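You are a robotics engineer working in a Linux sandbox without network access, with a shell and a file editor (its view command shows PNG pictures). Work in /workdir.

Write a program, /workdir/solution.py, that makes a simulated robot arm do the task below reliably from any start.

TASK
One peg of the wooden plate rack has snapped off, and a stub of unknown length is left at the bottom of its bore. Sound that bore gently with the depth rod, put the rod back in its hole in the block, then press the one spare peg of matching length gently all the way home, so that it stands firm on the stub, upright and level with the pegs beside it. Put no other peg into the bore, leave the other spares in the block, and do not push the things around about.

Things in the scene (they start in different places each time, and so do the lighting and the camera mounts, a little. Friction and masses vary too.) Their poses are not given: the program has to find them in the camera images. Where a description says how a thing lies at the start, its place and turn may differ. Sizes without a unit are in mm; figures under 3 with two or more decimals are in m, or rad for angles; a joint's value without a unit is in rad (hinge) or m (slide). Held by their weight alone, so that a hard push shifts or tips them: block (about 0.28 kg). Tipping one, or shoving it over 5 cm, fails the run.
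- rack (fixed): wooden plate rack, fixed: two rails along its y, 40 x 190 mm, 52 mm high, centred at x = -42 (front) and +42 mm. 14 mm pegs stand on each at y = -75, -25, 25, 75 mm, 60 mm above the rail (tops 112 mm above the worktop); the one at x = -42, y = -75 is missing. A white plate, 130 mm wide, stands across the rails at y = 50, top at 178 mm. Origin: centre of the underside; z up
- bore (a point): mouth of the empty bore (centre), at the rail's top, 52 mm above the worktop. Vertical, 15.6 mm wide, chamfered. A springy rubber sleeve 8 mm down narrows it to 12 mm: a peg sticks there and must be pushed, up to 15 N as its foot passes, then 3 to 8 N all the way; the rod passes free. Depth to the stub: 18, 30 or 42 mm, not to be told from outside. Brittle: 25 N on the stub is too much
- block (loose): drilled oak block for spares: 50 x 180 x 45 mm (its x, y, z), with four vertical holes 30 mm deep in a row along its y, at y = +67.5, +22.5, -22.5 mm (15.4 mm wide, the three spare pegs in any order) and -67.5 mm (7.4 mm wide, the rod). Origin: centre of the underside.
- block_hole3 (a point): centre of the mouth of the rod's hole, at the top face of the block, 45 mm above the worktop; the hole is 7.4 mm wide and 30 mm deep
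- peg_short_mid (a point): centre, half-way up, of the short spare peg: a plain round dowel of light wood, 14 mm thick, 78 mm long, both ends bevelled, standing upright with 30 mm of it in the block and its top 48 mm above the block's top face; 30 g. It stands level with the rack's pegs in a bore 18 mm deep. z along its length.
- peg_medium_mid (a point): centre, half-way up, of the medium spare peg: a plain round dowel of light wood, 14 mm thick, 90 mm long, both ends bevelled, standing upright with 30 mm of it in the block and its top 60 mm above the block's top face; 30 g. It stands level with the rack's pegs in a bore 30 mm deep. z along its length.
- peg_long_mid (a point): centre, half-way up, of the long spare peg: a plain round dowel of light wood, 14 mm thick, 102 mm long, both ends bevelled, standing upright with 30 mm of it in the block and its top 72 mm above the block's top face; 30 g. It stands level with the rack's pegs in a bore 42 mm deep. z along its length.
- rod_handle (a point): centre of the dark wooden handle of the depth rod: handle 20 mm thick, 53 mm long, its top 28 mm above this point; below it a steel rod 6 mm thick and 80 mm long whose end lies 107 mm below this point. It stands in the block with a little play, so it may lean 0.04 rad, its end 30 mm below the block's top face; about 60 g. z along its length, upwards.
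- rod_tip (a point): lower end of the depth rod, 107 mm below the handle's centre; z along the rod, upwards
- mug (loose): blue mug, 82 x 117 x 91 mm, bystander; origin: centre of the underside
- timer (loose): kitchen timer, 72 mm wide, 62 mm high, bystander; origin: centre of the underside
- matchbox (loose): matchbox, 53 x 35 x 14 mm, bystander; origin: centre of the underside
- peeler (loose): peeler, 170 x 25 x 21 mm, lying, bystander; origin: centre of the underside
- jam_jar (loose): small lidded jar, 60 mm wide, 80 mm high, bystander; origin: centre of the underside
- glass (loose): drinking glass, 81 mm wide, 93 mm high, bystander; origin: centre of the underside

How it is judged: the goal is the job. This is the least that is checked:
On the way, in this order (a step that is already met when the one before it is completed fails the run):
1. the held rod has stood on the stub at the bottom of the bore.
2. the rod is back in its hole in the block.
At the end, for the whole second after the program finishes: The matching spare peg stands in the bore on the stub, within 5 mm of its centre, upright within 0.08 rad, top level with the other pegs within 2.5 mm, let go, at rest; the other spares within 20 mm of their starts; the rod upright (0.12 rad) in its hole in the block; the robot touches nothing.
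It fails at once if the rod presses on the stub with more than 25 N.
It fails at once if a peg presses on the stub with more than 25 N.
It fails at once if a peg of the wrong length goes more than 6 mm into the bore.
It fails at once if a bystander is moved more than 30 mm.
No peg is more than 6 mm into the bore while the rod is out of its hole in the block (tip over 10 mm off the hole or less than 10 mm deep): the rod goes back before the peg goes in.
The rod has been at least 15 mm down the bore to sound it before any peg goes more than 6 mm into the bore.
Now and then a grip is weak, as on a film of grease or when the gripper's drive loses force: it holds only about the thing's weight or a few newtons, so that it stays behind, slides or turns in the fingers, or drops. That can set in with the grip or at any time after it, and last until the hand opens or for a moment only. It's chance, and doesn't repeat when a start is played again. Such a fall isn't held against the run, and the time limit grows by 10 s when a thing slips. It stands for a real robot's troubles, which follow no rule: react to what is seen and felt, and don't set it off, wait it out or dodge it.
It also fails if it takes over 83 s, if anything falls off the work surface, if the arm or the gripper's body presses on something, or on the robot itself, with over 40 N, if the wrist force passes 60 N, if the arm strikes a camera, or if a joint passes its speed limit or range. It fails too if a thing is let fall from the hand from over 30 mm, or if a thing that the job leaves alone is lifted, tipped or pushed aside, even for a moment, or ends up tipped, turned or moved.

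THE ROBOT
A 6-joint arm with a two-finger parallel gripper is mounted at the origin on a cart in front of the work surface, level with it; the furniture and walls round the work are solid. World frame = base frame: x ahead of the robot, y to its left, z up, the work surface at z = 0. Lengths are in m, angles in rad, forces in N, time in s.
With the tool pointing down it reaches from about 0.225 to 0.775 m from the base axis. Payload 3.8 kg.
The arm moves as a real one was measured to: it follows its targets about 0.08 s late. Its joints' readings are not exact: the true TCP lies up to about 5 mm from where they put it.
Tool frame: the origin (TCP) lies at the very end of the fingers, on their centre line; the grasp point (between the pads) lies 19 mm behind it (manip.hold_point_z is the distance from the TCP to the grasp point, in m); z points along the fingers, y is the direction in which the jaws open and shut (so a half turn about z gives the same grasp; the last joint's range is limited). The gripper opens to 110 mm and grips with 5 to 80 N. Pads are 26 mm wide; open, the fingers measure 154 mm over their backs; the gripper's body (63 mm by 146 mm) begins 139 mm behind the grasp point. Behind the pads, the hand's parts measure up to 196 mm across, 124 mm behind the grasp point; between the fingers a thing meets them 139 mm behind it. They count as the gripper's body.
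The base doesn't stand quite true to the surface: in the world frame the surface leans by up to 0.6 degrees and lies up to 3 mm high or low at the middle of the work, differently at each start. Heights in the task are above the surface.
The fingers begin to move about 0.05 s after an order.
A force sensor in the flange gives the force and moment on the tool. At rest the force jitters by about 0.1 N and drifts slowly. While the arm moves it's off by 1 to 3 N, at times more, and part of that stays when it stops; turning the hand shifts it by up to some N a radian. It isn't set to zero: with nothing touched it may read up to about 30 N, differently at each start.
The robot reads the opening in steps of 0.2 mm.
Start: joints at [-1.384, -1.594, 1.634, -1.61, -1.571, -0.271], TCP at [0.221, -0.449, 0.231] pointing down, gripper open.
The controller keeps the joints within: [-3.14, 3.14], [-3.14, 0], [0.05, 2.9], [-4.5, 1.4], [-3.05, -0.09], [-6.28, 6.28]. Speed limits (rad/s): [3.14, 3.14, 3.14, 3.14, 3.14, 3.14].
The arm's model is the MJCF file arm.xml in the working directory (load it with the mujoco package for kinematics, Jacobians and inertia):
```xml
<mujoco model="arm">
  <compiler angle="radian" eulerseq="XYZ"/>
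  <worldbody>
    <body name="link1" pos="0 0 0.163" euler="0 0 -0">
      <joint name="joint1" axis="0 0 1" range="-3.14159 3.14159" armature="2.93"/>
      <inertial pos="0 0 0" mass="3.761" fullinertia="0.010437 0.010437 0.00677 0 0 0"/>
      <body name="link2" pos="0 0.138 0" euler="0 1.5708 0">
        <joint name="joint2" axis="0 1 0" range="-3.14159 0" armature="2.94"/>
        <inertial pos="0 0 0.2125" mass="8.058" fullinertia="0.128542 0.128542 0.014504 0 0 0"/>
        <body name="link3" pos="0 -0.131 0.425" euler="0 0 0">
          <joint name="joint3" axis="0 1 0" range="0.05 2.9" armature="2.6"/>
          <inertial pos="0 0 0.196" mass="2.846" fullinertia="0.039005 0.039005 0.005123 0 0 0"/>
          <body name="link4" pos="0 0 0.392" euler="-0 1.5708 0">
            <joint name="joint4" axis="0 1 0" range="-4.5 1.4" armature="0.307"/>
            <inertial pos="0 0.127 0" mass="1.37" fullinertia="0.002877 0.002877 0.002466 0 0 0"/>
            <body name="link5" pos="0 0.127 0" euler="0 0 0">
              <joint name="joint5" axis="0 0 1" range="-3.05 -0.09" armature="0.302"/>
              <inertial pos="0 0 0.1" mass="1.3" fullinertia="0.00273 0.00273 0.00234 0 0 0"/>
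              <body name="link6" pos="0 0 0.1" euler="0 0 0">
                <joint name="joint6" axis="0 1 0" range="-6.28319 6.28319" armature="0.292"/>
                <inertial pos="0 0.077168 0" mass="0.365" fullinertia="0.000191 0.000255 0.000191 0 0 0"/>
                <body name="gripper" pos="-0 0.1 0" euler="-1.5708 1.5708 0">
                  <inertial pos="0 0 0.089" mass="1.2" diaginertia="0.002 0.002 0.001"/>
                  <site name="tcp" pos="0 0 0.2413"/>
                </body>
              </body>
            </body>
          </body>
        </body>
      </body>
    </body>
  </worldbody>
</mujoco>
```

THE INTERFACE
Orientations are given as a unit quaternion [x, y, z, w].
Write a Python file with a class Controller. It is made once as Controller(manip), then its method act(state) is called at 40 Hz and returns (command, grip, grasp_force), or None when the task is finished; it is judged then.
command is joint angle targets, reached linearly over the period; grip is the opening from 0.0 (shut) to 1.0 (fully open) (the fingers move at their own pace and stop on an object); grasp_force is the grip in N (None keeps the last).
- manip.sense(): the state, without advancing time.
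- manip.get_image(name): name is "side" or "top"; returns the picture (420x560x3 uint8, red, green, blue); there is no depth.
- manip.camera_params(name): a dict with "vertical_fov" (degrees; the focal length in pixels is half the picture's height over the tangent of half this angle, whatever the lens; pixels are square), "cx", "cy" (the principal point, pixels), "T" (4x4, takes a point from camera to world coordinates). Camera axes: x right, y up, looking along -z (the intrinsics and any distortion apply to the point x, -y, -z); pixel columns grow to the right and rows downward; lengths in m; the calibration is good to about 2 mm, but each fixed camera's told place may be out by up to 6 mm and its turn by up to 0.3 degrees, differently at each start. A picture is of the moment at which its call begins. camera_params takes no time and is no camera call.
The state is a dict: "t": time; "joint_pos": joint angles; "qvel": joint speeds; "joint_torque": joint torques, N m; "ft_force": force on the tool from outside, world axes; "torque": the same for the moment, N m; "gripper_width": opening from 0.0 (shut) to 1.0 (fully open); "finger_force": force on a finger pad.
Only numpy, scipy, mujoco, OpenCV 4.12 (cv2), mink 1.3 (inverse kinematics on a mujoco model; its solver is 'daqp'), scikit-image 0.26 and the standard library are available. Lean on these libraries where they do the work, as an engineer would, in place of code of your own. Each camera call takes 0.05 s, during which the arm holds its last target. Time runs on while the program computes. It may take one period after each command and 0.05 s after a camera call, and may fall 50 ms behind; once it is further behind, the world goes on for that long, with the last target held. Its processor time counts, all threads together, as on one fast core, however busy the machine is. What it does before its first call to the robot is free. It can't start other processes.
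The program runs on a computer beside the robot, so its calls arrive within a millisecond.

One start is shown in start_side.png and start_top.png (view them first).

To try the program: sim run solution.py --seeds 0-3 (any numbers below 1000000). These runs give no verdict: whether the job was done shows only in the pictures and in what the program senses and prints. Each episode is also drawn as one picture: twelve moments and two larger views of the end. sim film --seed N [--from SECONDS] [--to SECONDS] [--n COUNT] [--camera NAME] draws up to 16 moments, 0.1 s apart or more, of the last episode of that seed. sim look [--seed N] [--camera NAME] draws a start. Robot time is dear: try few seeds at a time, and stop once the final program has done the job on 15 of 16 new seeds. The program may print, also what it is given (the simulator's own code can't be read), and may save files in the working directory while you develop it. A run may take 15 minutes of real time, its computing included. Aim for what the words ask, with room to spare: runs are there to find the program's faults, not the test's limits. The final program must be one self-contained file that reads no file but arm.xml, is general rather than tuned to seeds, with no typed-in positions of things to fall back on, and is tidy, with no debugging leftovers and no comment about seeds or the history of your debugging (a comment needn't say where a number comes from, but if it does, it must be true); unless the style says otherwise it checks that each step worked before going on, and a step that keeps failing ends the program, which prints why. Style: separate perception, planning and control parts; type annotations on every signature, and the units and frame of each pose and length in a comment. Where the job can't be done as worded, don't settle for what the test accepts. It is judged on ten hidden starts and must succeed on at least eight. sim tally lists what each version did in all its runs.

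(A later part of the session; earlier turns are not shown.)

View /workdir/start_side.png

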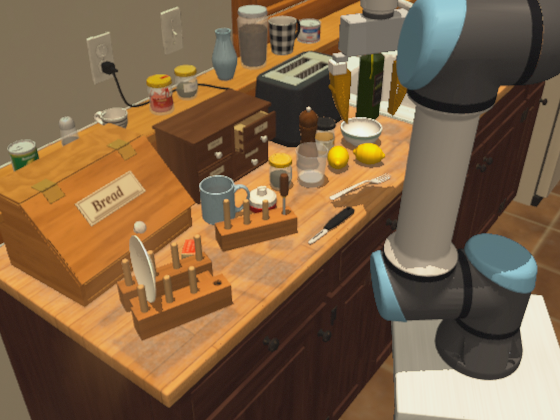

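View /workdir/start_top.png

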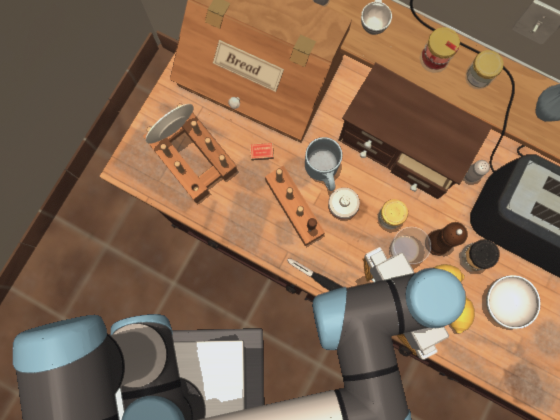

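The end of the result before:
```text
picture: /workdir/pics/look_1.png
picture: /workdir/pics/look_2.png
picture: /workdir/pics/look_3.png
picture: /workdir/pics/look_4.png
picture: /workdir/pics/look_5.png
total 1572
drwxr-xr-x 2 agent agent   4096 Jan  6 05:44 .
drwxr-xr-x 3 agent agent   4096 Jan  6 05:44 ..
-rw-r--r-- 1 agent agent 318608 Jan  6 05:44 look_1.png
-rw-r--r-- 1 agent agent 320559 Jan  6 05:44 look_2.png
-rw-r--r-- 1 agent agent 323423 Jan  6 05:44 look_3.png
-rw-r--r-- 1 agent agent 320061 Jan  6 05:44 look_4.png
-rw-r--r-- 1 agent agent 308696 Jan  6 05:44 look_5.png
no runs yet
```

```bash
cd /workdir; for s in 1 2 3; do sim look --seed $s --camera top; done; python -c "
import cv2,numpy as np
a=[cv2.imread(f'pics/look_{i}.png') for i in range(1,9)]
print([x.shape for x in a])
cv2.imwrite('m.png',np.vstack([np.hstack([a[i],a[4+i]]) for i in range(4)]))"
```

View /workdir/m.png

```text
picture: /workdir/pics/look_6.png
picture: /workdir/pics/look_7.png
picture: /workdir/pics/look_8.png
[(420, 560, 3), (420, 560, 3), (420, 560, 3), (420, 560, 3), (420, 560, 3), (420, 560, 3), (420, 560, 3), (420, 560, 3)]
```

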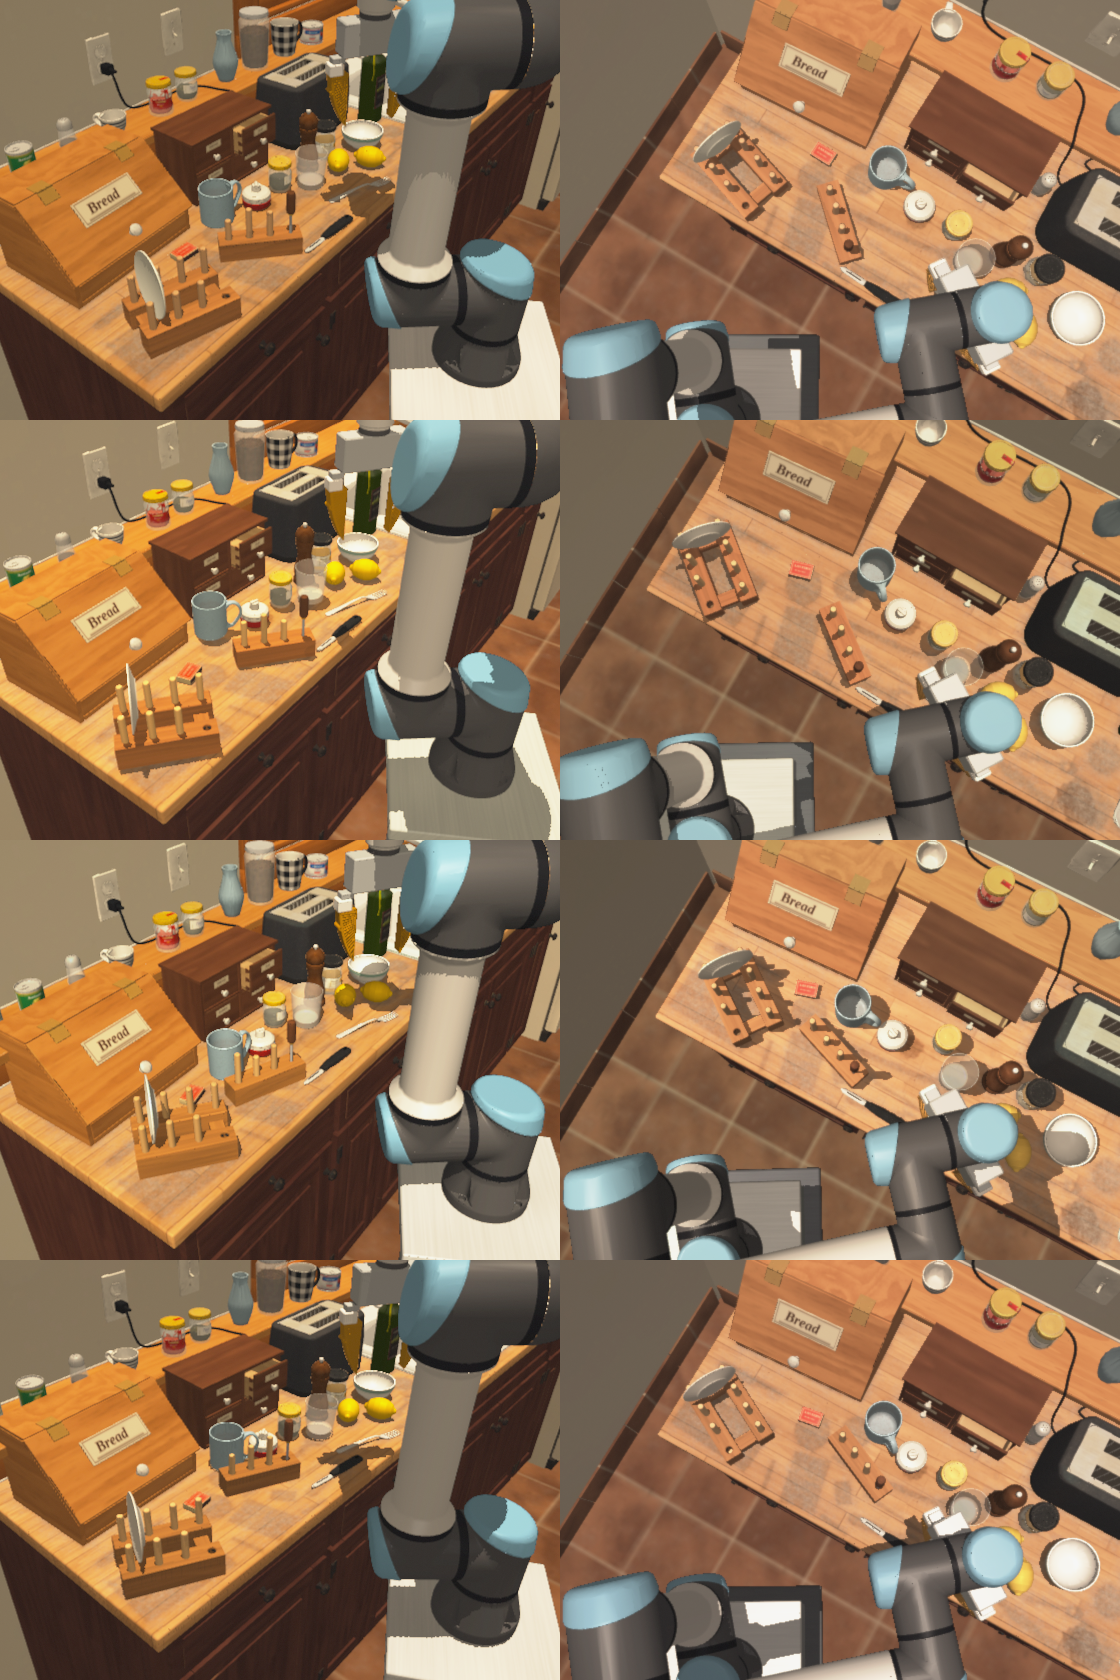

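```bash
cd /workdir; mkdir -p data; cat > grab.py <<'E'
import numpy as np, pickle, os, time
class Controller:
    def __init__(s, manip):
        s.m=manip
    def act(s, st):
        m=s.m
        d={'st':st,'hold':m.hold_point_z}
        for n in ('side','top'):
            d[n]=m.get_image(n); d[n+'2']=m.get_image(n); d[n+'_p']=m.camera_params(n)
        k=len(os.listdir('data'))
        pickle.dump(d,open(f'data/s{k}.pkl','wb'))
        if k==0: print(st, d['side_p'], d['top_p'], d['hold'], [a for a in dir(m) if a[0]!='_'])
        return None
E
time sim run grab.py --seeds 0-11; ls data
```

```text
seed 0: ran (1.5 s)
  peaks (forces smoothed over 0.04 s; joint_speed as a share of its limit): {'wrist_N': 0.02, 'joint_speed': 0.0}
seed 1: ran (1.5 s)
  peaks (forces smoothed over 0.04 s; joint_speed as a share of its limit): {'wrist_N': 0.04, 'joint_speed': 0.0}
  printed:
    {'t': 0.0, 'joint_pos': array([-1.384296, -1.594296,  1.6338  , -1.610304, -1.5708  , -0.271296]), 'qvel': array([-3.51449978e-04,  3.45514408e-05, -9.46361076e-04,  2.18725105e-04,
            6.25421465e-04,  7.35358293e-04]), 'joint_torque': array([ 1.82313091e-01, -2.31280063e+01, -2.45742942e+01, -2.81918983e+00,
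            1.52200997e-02,  3.52585168e-03]), 'ft_force': array([ 0.51978505, -4.59302344, -1.9176406 ]), 'torque': array([-0.04593406, -0.00189471,  0.00759681]), 'finger_force': 0.0, 'gripper_width': 1.0005520361990952} {'vertical_fov': 37.38559588915483, 'cx': 264.8076826141359, 'cy': 204.94631976202731, 'T': array([[-0.99093697,  0.07968911, -0.10813681,  0.26967501],
           [-0.13431231, -0.57562437,  0.8066082 ,  0.82194263],
           [ 0.00203171,  0.81382199,  0.5811107 ,  0.8757132 ],
           [ 0.        ,  0.        ,  0.        ,  1.        ]])} {'vertical_fov': 37.45385627915717, 'cx': 276.38502181198345, 'cy': 213.6245785818052, 'T': array([[-0.01906532,  0.98945336, -0.14359165,  0.218273  ],
           [-0.99980805, -0.01821921,  0.00720518, -0.24404433],
           [ 0.00451306,  0.14370145,  0.98961079,  1.38878686],
           [ 0.        ,  0.        ,  0.        ,  1.        ]])} 0.0189 ['IKError', 'camera_params', 'get_image', 'hold_point_z', 'sense']
seed 2: ran (1.5 s)
  peaks (forces smoothed over 0.04 s; joint_speed as a share of its limit): {'wrist_N': 0.04, 'joint_speed': 0.0}
seed 3: ran (1.5 s)
  peaks (forces smoothed over 0.04 s; joint_speed as a share of its limit): {'wrist_N': 0.03, 'joint_speed': 0.0}
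seed 4: ran (1.5 s)
  peaks (forces smoothed over 0.04 s; joint_speed as a share of its limit): {'wrist_N': 0.02, 'joint_speed': 0.0}
seed 5: ran (1.5 s)
  peaks (forces smoothed over 0.04 s; joint_speed as a share of its limit): {'wrist_N': 0.03, 'joint_speed': 0.0}
seed 6: ran (1.5 s)
  peaks (forces smoothed over 0.04 s; joint_speed as a share of its limit): {'wrist_N': 0.02, 'joint_speed': 0.0}
seed 7: ran (1.5 s)
  peaks (forces smoothed over 0.04 s; joint_speed as a share of its limit): {'wrist_N': 0.02, 'joint_speed': 0.0}
seed 8: ran (1.5 s)
  peaks (forces smoothed over 0.04 s; joint_speed as a share of its limit): {'wrist_N': 0.03, 'joint_speed': 0.0}
seed 9: ran (1.5 s)
  peaks (forces smoothed over 0.04 s; joint_speed as a share of its limit): {'wrist_N': 0.03, 'joint_speed': 0.0}
seed 10: ran (1.5 s)
  peaks (forces smoothed over 0.04 s; joint_speed as a share of its limit): {'wrist_N': 0.03, 'joint_speed': 0.0}
seed 11: ran (1.5 s)
  peaks (forces smoothed over 0.04 s; joint_speed as a share of its limit): {'wrist_N': 0.04, 'joint_speed': 0.0}
12 run
s0.pkl
s1.pkl
s10.pkl
s11.pkl
s2.pkl
s3.pkl
s4.pkl
s5.pkl
s6.pkl
s7.pkl
s8.pkl
s9.pkl

real	0m17.703s
user	0m0.027s
sys	0m0.008s
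```

```bash
cd /workdir; ls pics; cat > v.py <<'E'
import pickle,cv2,numpy as np
np.set_printoptions(precision=4,suppress=True)
D=[pickle.load(open(f'data/s{k}.pkl','rb')) for k in range(12)]
for d in D:
    print(d['side_p']['T'][:3,3],d['top_p']['T'][:3,3],round(d['side_p']['vertical_fov'],2),round(d['top_p']['vertical_fov'],2),d['side_p']['cx'],d['top_p']['cx'],(d['side'].astype(float)-d['side2']).std(), d['st']['ft_force'])
rows=[]
for k in (0,1):
    d=D[k]
    a=cv2.resize(d['side'][160:360,100:340],None,fx=4,fy=4,interpolation=cv2.INTER_CUBIC)
    b=cv2.resize(d['top'][85:285,100:340],None,fx=4,fy=4,interpolation=cv2.INTER_CUBIC)
    rows.append(np.hstack([a,b]))
cv2.imwrite('m.png',np.vstack(rows)[...,::-1])
E
python v.py
```

View /workdir/m.png

```text
look_1.png
look_2.png
look_3.png
look_4.png
look_5.png
look_6.png
look_7.png
look_8.png
[0.2697 0.8219 0.8757] [ 0.2183 -0.244   1.3888] 37.39 37.45 264.8076826141359 276.38502181198345 0.904198945636313 [ 0.5198 -4.593  -1.9176]
[0.2359 0.8115 0.8657] [ 0.1943 -0.2568  1.4063] 37.39 37.45 264.8076826141359 276.38502181198345 0.9729447200546376 [2.2046 0.2358 0.6838]
[0.245  0.8117 0.8605] [ 0.2072 -0.2419  1.3944] 37.39 37.45 264.8076826141359 276.38502181198345 0.9594897488419944 [ 2.5736  4.4365 -7.3986]
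[0.266  0.8104 0.8767] [ 0.1906 -0.2621  1.415 ] 37.39 37.45 264.8076826141359 276.38502181198345 0.9203428030915337 [-0.197  -1.4513 -6.446 ]
[0.2735 0.8038 0.8692] [ 0.1837 -0.2586  1.4129] 37.39 37.45 264.8076826141359 276.38502181198345 1.015290169528052 [ 0.8031 -5.141  -1.0819]
[0.254  0.8099 0.8816] [ 0.2013 -0.2676  1.4187] 37.39 37.45 264.8076826141359 276.38502181198345 0.9723819869944462 [-2.1053  6.0657  0.6331]
[0.2566 0.8243 0.8778] [ 0.2171 -0.2442  1.388 ] 37.39 37.45 264.8076826141359 276.38502181198345 0.9427261142891316 [-5.7642 -0.7047 -1.6156]
[0.2427 0.7905 0.8552] [ 0.2016 -0.2471  1.3843] 37.39 37.45 264.8076826141359 276.38502181198345 0.9167878860188955 [ 1.3067 -4.2297  0.4077]
[0.2468 0.8166 0.85  ] [ 0.1789 -0.2434  1.3814] 37.39 37.45 264.8076826141359 276.38502181198345 0.8870062259643672 [-3.5778  2.4179 -2.913 ]
[0.2653 0.8335 0.8585] [ 0.2056 -0.2555  1.4206] 37.39 37.45 264.8076826141359 276.38502181198345 0.8588912896132189 [1.7391 7.9043 4.6053]
[0.2694 0.7998 0.8554] [ 0.1905 -0.2462  1.4119] 37.39 37.45 264.8076826141359 276.38502181198345 0.8715551871427735 [-2.2745 -1.4958 -2.9852]
[0.2764 0.8253 0.8683] [ 0.1872 -0.2388  1.4062] 37.39 37.45 264.8076826141359 276.38502181198345 0.9603550773422294 [-0.2133 -0.102   3.9526]
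```

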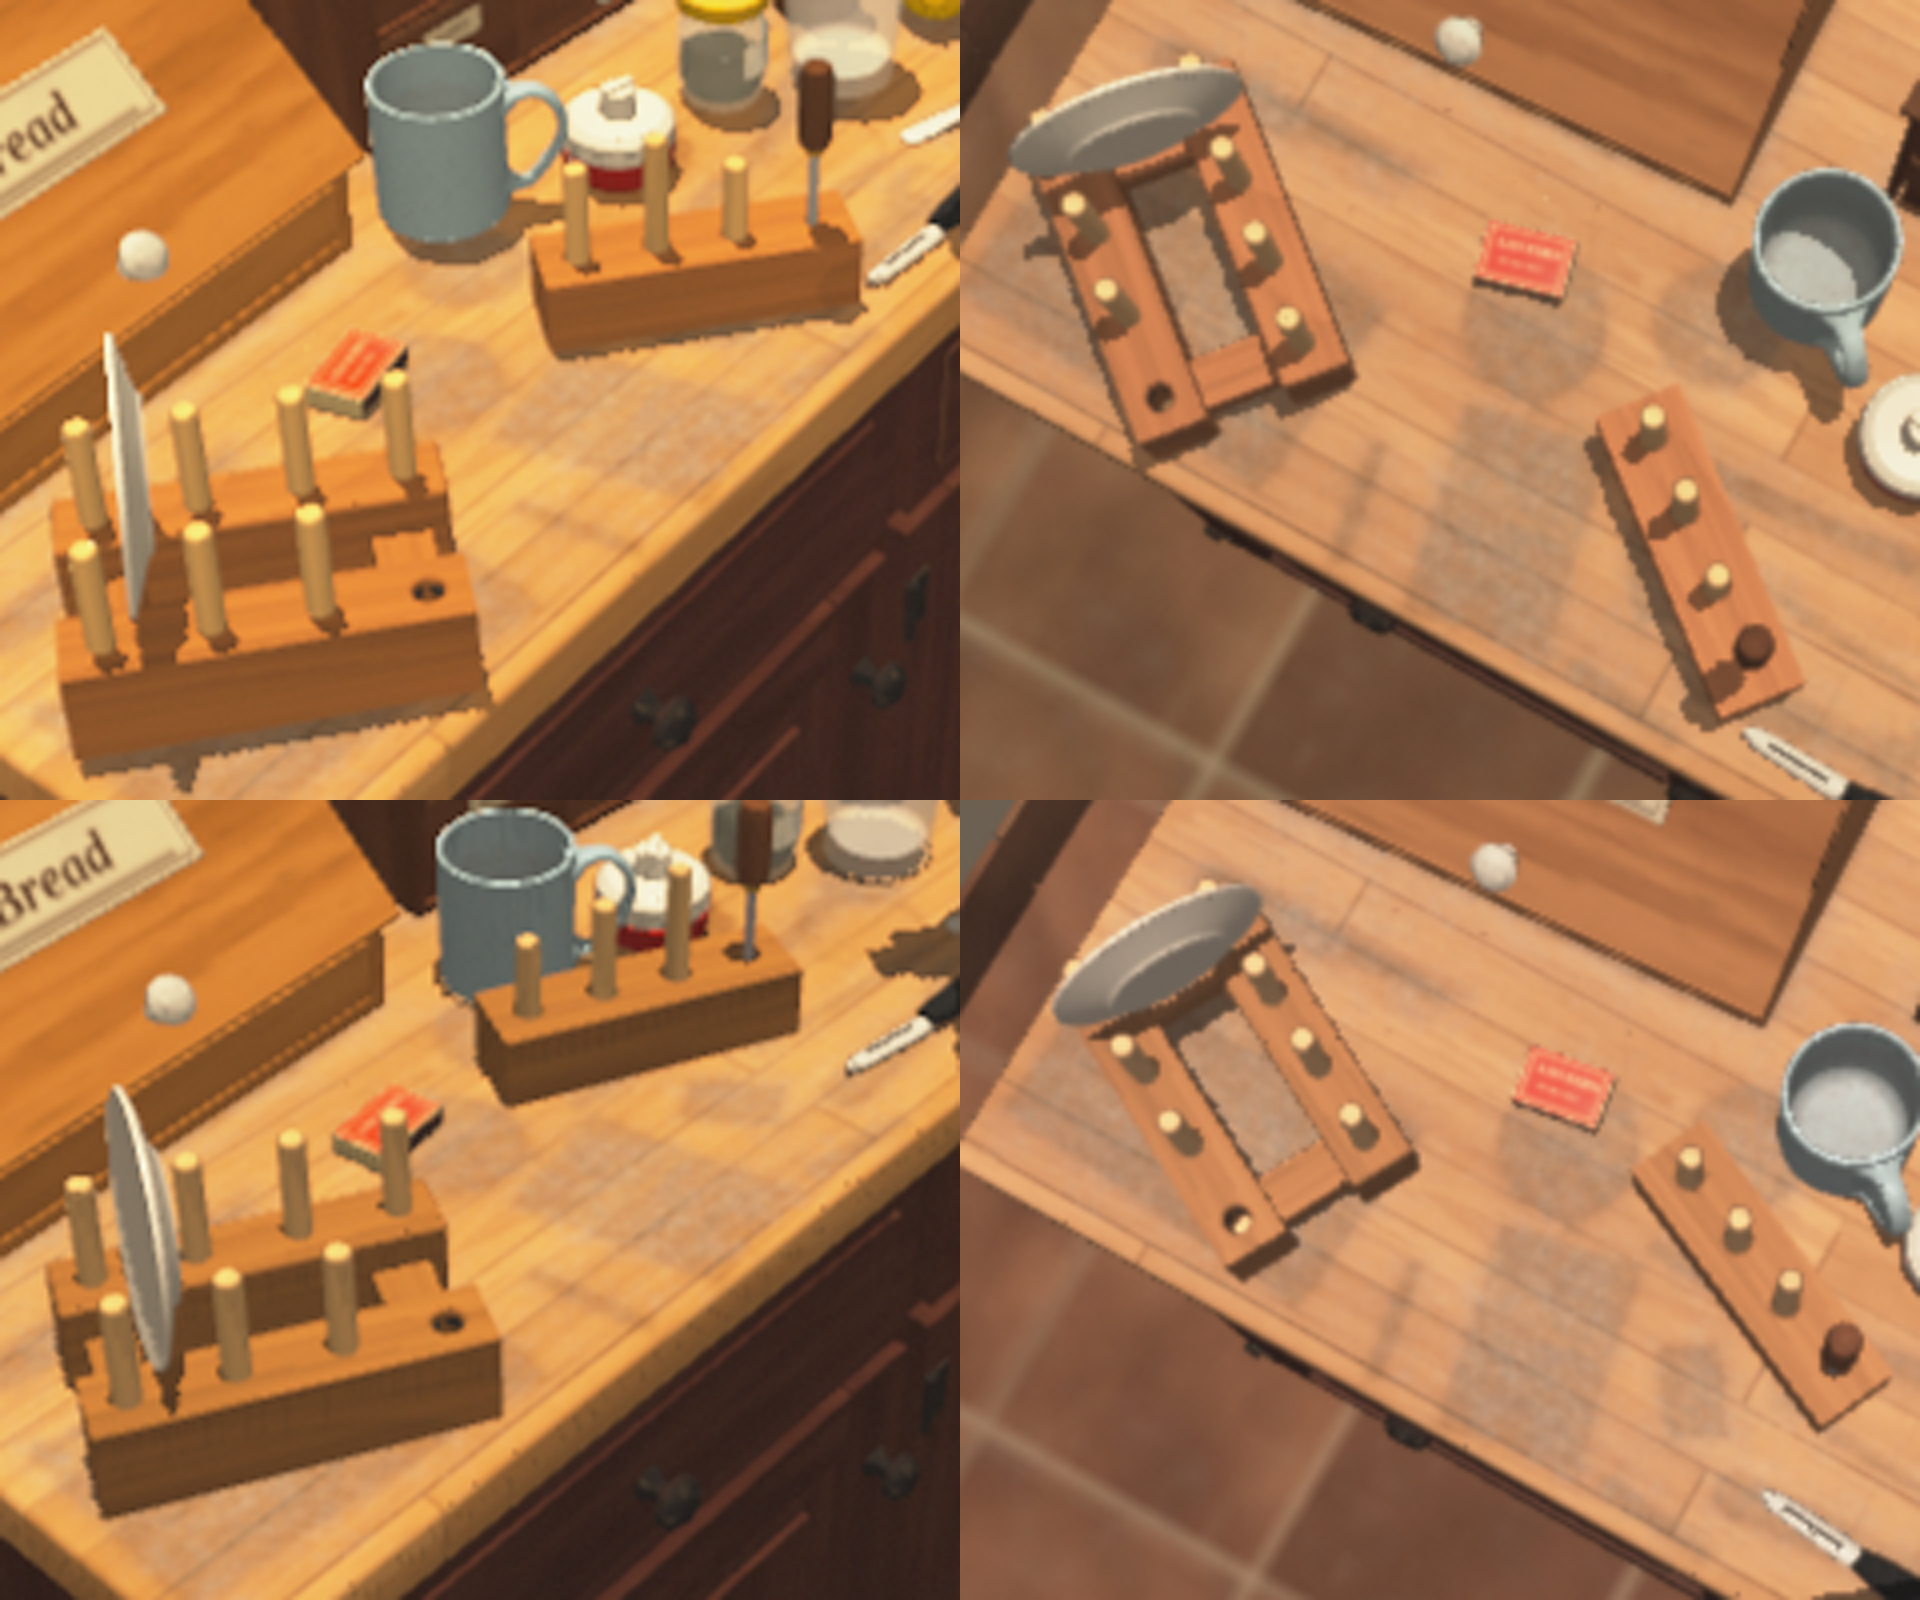

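```bash
cd /workdir; cat > v.py <<'E'
import pickle,cv2,numpy as np
D=[pickle.load(open(f'data/s{k}.pkl','rb')) for k in range(12)]
for cam,sl in (('top',np.s_[85:285,100:340]),('side',np.s_[150:350,100:340])):
    t=[cv2.resize(d[cam][sl],None,fx=2,fy=2,interpolation=cv2.INTER_CUBIC) for d in D]
    cv2.imwrite(f'm_{cam}.png',np.vstack([np.hstack(t[i:i+4]) for i in (0,4,8)])[...,::-1])
d=D[0]
np.set_printoptions(linewidth=200)
for c in range(3): print(d['top'][183:196,268:279,c])
for c in range(3): print(d['side'][196:212,278:290,c])
E
python v.py
```

View /workdir/m_top.png

View /workdir/m_side.png

```text
[[224 224 221 217 213 213 219 218 214 216 218]
 [223 222 217 210 207 207 215 218 213 215 218]
 [219 217 213 205 206 208 211 216 215 214 217]
 [214 215 207 196 219 225 218 206 216 213 216]
 [214 209 198 232 241 242 240 224 215 213 215]
 [215 207 200 242 244 244 243 236 202 215 214]
 [217 206 197 242 244 244 244 237 195 214 213]
 [218 204 170 231 242 243 241 219 182 209 215]
 [218 202 139 167 207 219 201 159 170 202 212]
 [213 189 126 122 137 145 135 129 155 195 207]
 [194 139 114 114 117 119 118 123 148 182 202]
 [136 110 111 114 116 117 117 120 143 186 201]
 [115 108 112 114 115 116 117 124 157 194 202]]
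[[161 160 155 150 140 139 140 139 133 135 136]
 [159 157 145 135 130 129 134 135 132 133 135]
 [147 140 135 128 130 132 132 134 133 133 134]
 [134 134 131 135 162 170 157 134 135 132 133]
 [132 130 138 189 208 209 201 167 137 132 133]
 [134 131 150 215 221 219 214 190 135 133 132]
 [134 131 149 216 223 223 218 195 132 132 132]
 [135 129 127 191 217 219 211 170 122 129 132]
 [136 127 101 128 160 173 154 118 112 126 131]
 [133 120  92  93 105 111 103  95 103 121 128]
 [120  90  86  88  89  91  90  91 100 113 125]
 [ 86  73  84  87  88  88  89  90  96 116 125]
 [ 73  72  83  86  88  88  88  90 101 120 125]]
[[106 106 103  99  92  91  90  89  85  85  86]
 [105 103  94  87  83  83  85  87  83  84  86]
 [ 95  90  85  81  83  84  84  85  84  84  85]
 [ 85  84  83  88 106 111 102  86  85  83  84]
 [ 84  83  90 124 136 137 131 109  87  83  84]
 [ 84  84  98 140 146 144 139 124  88  85  84]
 [ 85  84  98 141 149 148 144 128  86  85  84]
 [ 85  82  84 125 142 145 138 111  80  82  84]
 [ 85  80  68  86 106 113 102  79  74  80  83]
 [ 83  77  62  63  71  75  69  64  67  77  81]
 [ 76  59  59  60  61  62  62  62  66  72  79]
 [ 56  49  58  60  61  61  61  61  64  74  79]
 [ 49  48  57  59  60  61  61  61  66  77  79]]
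[[241 241 241 241 241 239 238 237 235 228 221 216]
 [241 241 241 241 240 239 238 236 231 224 221 219]
 [241 241 240 240 240 241 237 231 227 225 224 224]
 [241 241 240 242 246 247 246 243 231 226 225 225]
 [240 240 238 245 247 247 247 247 235 224 227 230]
 [240 241 228 238 246 247 247 246 224 220 230 235]
 [240 238 219 200 222 236 238 224 199 223 235 238]
 [237 235 214 179 182 194 199 192 188 227 238 240]
 [233 230 210 177 177 187 192 190 190 229 239 240]
 [226 224 204 176 177 187 192 191 190 231 240 241]
 [224 223 203 176 177 188 193 191 191 233 241 242]
 [226 227 208 178 177 189 193 191 191 234 241 240]
 [228 229 211 179 177 188 193 191 190 233 239 239]
 [227 229 213 180 178 188 193 191 189 229 238 241]
 [228 231 210 178 179 189 193 191 189 227 238 239]
 [233 235 207 174 180 189 193 190 186 227 236 236]]
[[176 179 181 182 180 177 177 177 171 160 152 149]
 [176 179 180 178 177 179 176 171 163 157 154 152]
 [177 178 177 177 176 183 173 163 159 160 160 159]
 [179 177 176 186 211 218 214 193 168 162 163 163]
 [178 179 174 203 227 231 230 221 177 158 162 166]
 [179 179 161 184 215 223 223 211 165 155 166 172]
 [176 173 149 142 163 183 187 166 142 158 173 177]
 [168 166 147 128 131 140 143 138 135 163 176 178]
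 [164 163 145 127 128 135 139 137 135 164 177 179]
 [161 159 143 127 128 135 139 138 135 166 178 179]
 [161 161 144 127 128 136 140 138 135 167 180 180]
 [164 165 147 128 129 136 141 139 135 167 178 174]
 [167 166 147 129 129 135 140 139 136 165 173 173]
 [164 164 148 129 129 136 140 138 135 160 173 177]
 [164 167 146 127 129 135 139 138 133 149 160 162]
 [161 162 137 125 130 136 140 137 128 140 146 145]]
[[ 87  90  93  95  96  96  99 101  99  91  86  86]
 [ 87  90  92  95  94  97  97  95  94  90  87  86]
 [ 88  91  92  93  93  98  94  90  90  93  92  90]
 [ 91  93  93  98 109 115 110 101  94  93  95  95]
 [ 93  96  92 104 119 124 122 114  94  89  93  95]
 [ 94  96  86  95 110 117 116 106  87  88  95  97]
 [ 92  93  81  78  86  95  97  87  78  91  98  97]
 [ 88  89  81  72  72  77  76  75  76  91  97  95]
 [ 90  91  83  71  71  73  75  74  75  91  96  95]
 [ 94  95  84  72  70  73  75  75  75  91  94  92]
 [ 99  99  87  73  70  75  77  75  75  89  93  90]
 [101 101  88  73  71  75  77  76  73  87  92  88]
 [ 99  97  85  72  70  74  77  74  73  87  89  88]
 [ 94  92  83  72  71  74  74  74  73  83  88  89]
 [ 97  96  83  72  71  73  76  74  71  72  75  74]
 [ 90  87  72  68  72  74  76  74  68  63  60  59]]
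```

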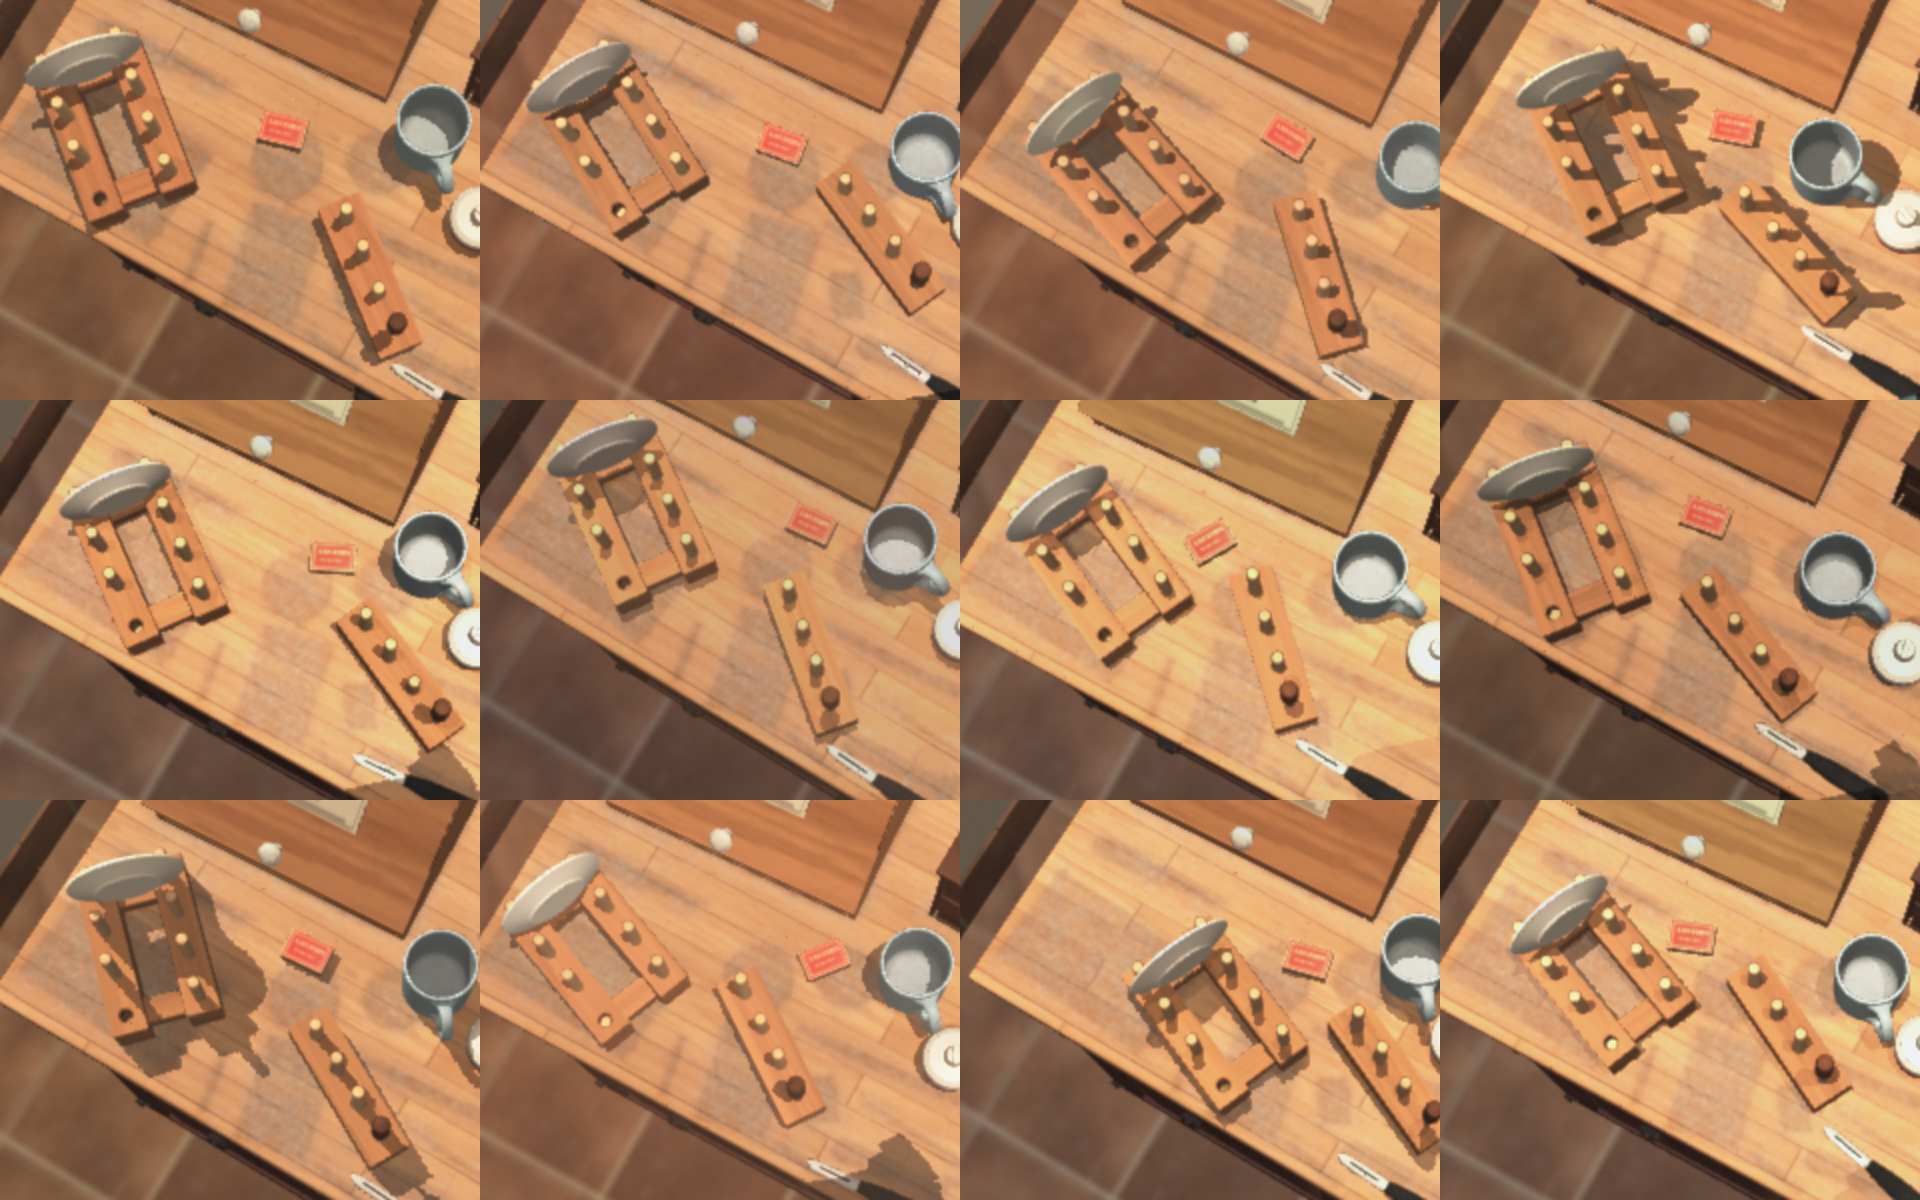

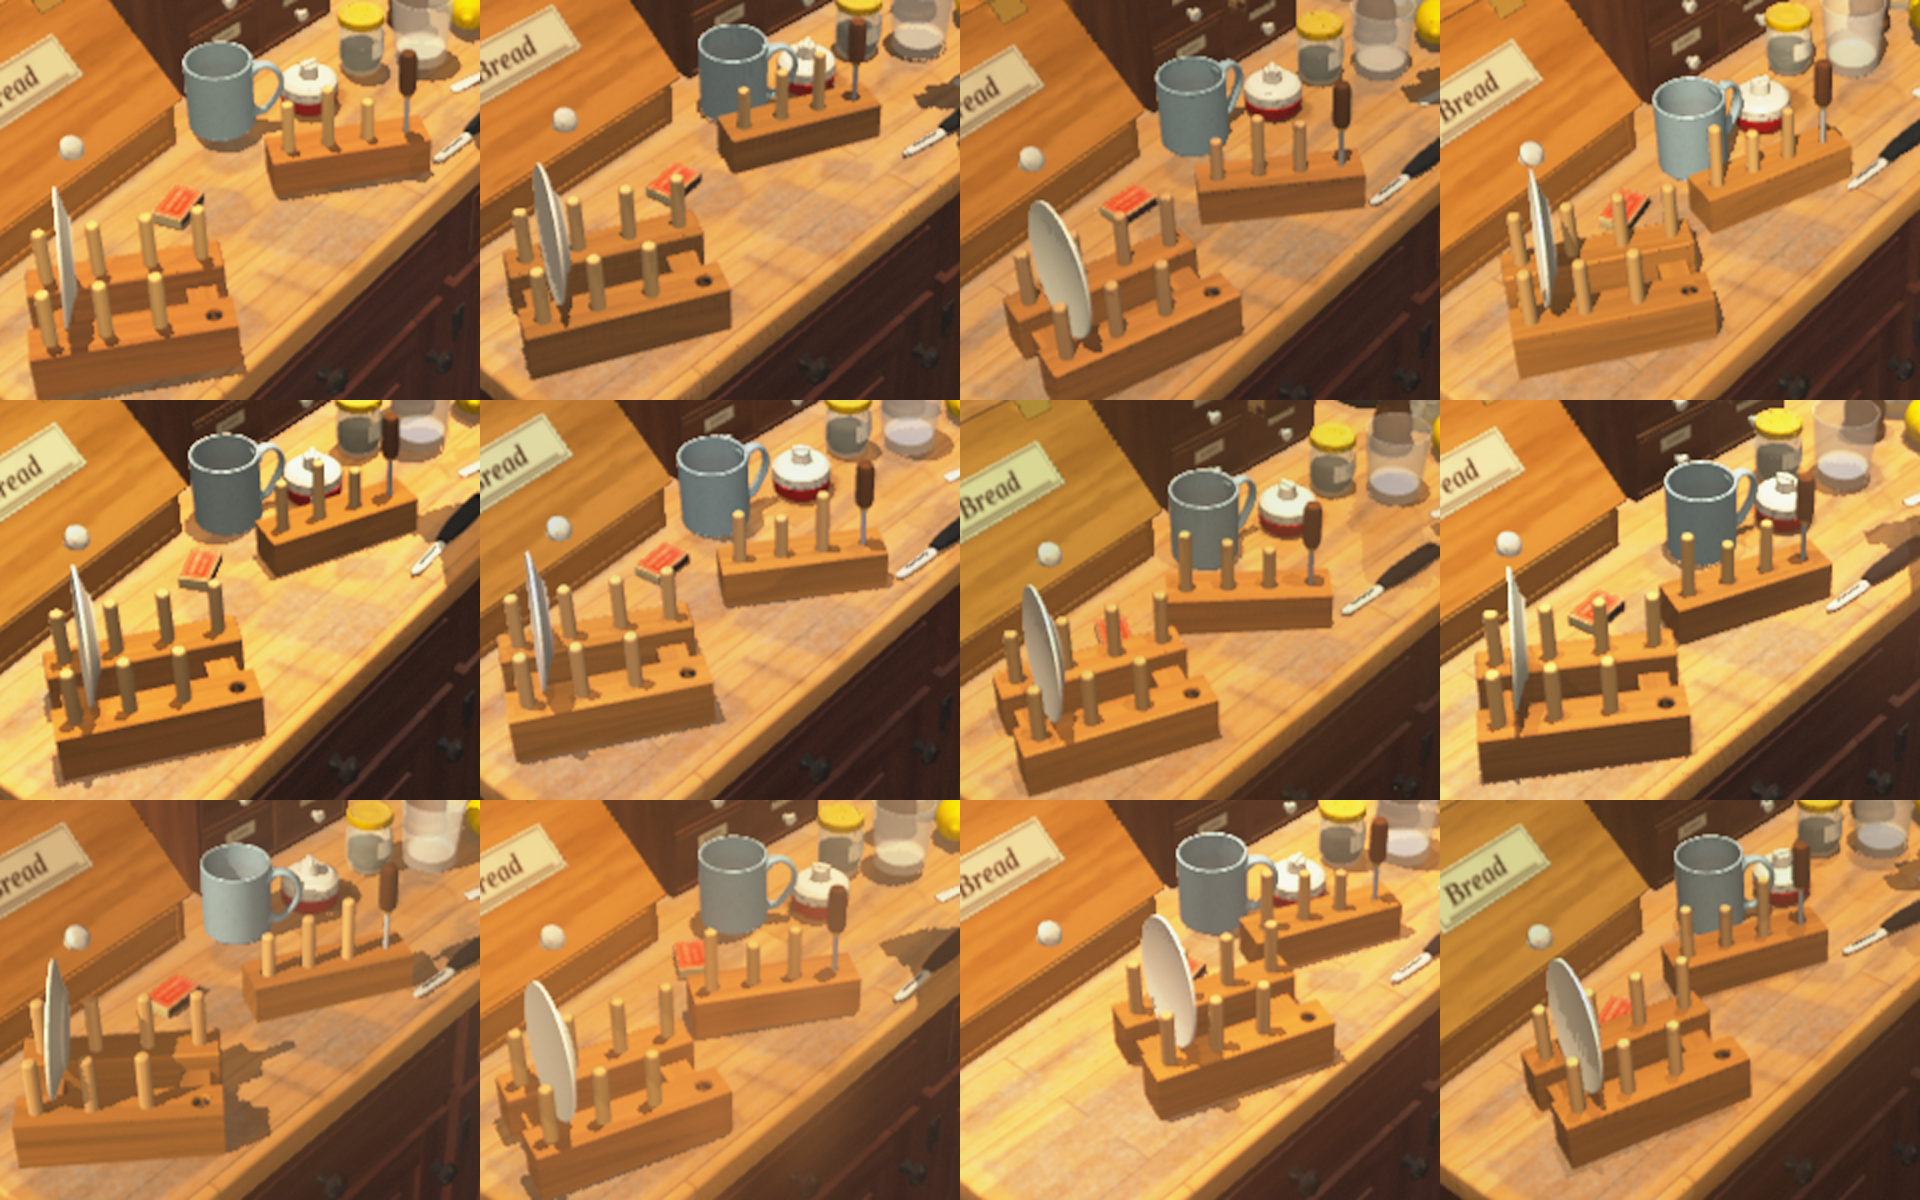

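```bash
cd /workdir; cat > perc.py <<'E'
from __future__ import annotations

import itertools
from dataclasses import dataclass
from typing import Any, Callable, Generator, Optional

import cv2
import mujoco
import numpy as np
from scipy import ndimage, optimize
from scipy.spatial.transform import Rotation
from skimage.feature import peak_local_max

Array = np.ndarray

# ======================================================================================
# The things of the task. Lengths in m, in the frame of the rack or of the block.
# ======================================================================================

UP = np.array([0.0, 0.0, 1.0])
PEG_RADIUS = 0.007
RAIL_TOP = 0.052
RACK_PEG_TOP = 0.112
BORE = np.array([-0.042, -0.075, RAIL_TOP])
# The first five peg tops are in front of the plate; the first is the bore's neighbour.
RACK_PEGS = np.array([[x, y, RACK_PEG_TOP] for x, y in (
    (-0.042, -0.025), (-0.042, 0.025), (0.042, -0.075), (0.042, -0.025), (0.042, 0.025))])
BLOCK_TOP = 0.045
HOLE_DEPTH = 0.030
HOLE_FLOOR = BLOCK_TOP - HOLE_DEPTH
PEG_HOLES_Y = (0.0675, 0.0225, -0.0225)
ROD_HOLE_Y = -0.0675
ROD_LENGTH = 0.135
ROD_STEEL_LENGTH = 0.080
HANDLE_RADIUS = 0.010
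BORE_DEPTHS = (0.018, 0.030, 0.042)
PEG_LENGTHS = (0.078, 0.090, 0.102)  # in the order of BORE_DEPTHS


class StepFailed(Exception):
    """A step of the job cannot be completed; the message says why."""


class Camera:
    """A pinhole camera. Points are in the world frame (m), pixels are (column, row)."""

    def __init__(self, focal: float, centre: Array, rot: Array, pos: Array) -> None:
        self.focal = focal  # px
        self.centre = centre  # px
        self.rot = rot  # camera to world
        self.pos = pos  # m, world

    @staticmethod
    def from_params(params: dict[str, Any], rows: int) -> Camera:
        pose = np.asarray(params["T"], float)
        focal = 0.5 * rows / np.tan(np.radians(params["vertical_fov"]) / 2)
        return Camera(focal, np.array([params["cx"], params["cy"]]), pose[:3, :3], pose[:3, 3])

    def corrected(self, shift: Array, turn: Array) -> Camera:
        """This camera moved by shift (m, world) and turned by a rotation vector (rad, world)."""
        rot = Rotation.from_rotvec(turn).as_matrix() @ self.rot
        return Camera(self.focal, self.centre, rot, self.pos + shift)

    def project(self, points: Array) -> Array:
        local = (points - self.pos) @ self.rot
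        return self.centre + self.focal * local[..., :2] * [1, -1] / -local[..., 2:]

    def at_height(self, pixels: Array, z: float) -> Array:
        """The points at world height z that are seen at the pixels."""
        xy = (pixels - self.centre) / self.focal * [1, -1]
        rays = np.concatenate([xy, -np.ones_like(xy[..., :1])], axis=-1) @ self.rot.T
        return self.pos + rays * (z - self.pos[2]) / rays[..., 2:]


def sample(image: Array, pixels: Array) -> Array:
    """Bilinear samples of a float image at pixels of any leading shape."""
    flat = pixels.reshape(-1, 2)
    planes = np.moveaxis(np.atleast_3d(image), 2, 0)
    values = [ndimage.map_coordinates(p, flat[:, ::-1].T, order=1, mode="nearest") for p in planes]
    return np.stack(values, axis=-1).reshape(pixels.shape[:-1] + image.shape[2:])


def yaw_matrix(yaw: float) -> Array:
    return Rotation.from_rotvec(yaw * UP).as_matrix()


def place(pose: Array, points: Array) -> Array:
    """Points of a thing (m, own frame) on a level surface; pose is x, y (m, world), yaw (rad)."""
    return points @ yaw_matrix(pose[2]).T + [pose[0], pose[1], 0.0]


def spare_tops(lengths: tuple[float, ...]) -> Array:
    """Centres of the spare pegs' tops (m, block frame), given their lengths hole by hole."""
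    return np.array([[0.0, y, HOLE_FLOOR + n] for y, n in zip(PEG_HOLES_Y, lengths)])


def find_bright_discs(image: Array, radius: float) -> tuple[Array, Array]:
    """Centres (px) and contrasts of the discs of about this radius (px) that look like peg tops."""
    green = image[..., 1]
    tophat = cv2.morphologyEx(cv2.GaussianBlur(green, (0, 0), 0.8), cv2.MORPH_TOPHAT,
        cv2.getStructuringElement(cv2.MORPH_ELLIPSE, (2 * round(radius) + 3,) * 2))
    core = cv2.GaussianBlur(green, (0, 0), 0.4 * radius)
    peaks = peak_local_max(cv2.GaussianBlur(tophat, (0, 0), 0.5*radius), min_distance=3, threshold_abs=5, num_peaks=400, exclude_border=8)[:, ::-1].astype(float)
    angles = np.linspace(0, 2 * np.pi, 16, endpoint=False)
    spokes = np.column_stack([np.cos(angles), np.sin(angles)])
    offsets = np.mgrid[-4:4.1:0.5, -4:4.1:0.5].reshape(2, -1).T
    offsets = offsets[np.linalg.norm(offsets, axis=1) < 1.25 * radius]
    for _ in range(3):
        inside = sample(core, peaks)
        ring = np.percentile(sample(green, peaks[:, None] + 1.4 * radius * spokes), 70, axis=1)
        level = (0.6 * ring + 0.4 * inside)[:, None]
        weight = np.clip(sample(green, peaks[:, None] + offsets) - level, 1e-6, np.maximum(0.5*(inside-ring), 1)[:, None])
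        peaks = peaks + weight @ offsets / weight.sum(axis=1, keepdims=True)
    contrast = (inside - ring) / (inside + 20)
    colour = sample(image, peaks)
    wooden = (colour[:, 2] < 0.85 * colour[:, 1]) & (colour[:, 1] > 0.65 * colour[:, 0])
    keep = (contrast > 0.05) & wooden
    return peaks[keep], contrast[keep]
E
cat > t1.py <<'E'
import pickle,time
from perc import *
D=[pickle.load(open(f'data/s{k}.pkl','rb')) for k in range(12)]
t=[]
for d in D:
    im=(d['top'].astype(np.float32)+d['top2'])/2
    t0=time.time();p,c=find_bright_discs(im,3.3);print(len(p),time.time()-t0)
    v=cv2.resize(d['top'],None,fx=2,fy=2,interpolation=cv2.INTER_CUBIC)
    for q,cc in zip(p,c):
        u=tuple(int(x) for x in q*2+.5);cv2.circle(v,u,9,(0,0,255));cv2.putText(v,str(int(cc*100)),(u[0]+9,u[1]),0,.4,(0,0,0))
    t.append(v[170:570,200:680])
cv2.imwrite('m.png',np.vstack([np.hstack(t[i:i+4]) for i in (0,4,8)])[...,::-1])
E
python t1.py
```

View /workdir/m.png

```text
101 0.04159736633300781
85 0.040528059005737305
91 0.04042673110961914
119 0.038228511810302734
71 0.038065433502197266
48 0.03800392150878906
55 0.038378000259399414
91 0.03838515281677246
95 0.0372614860534668
80 0.0429844856262207
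101 0.03678536415100098
80 0.0369415283203125
```

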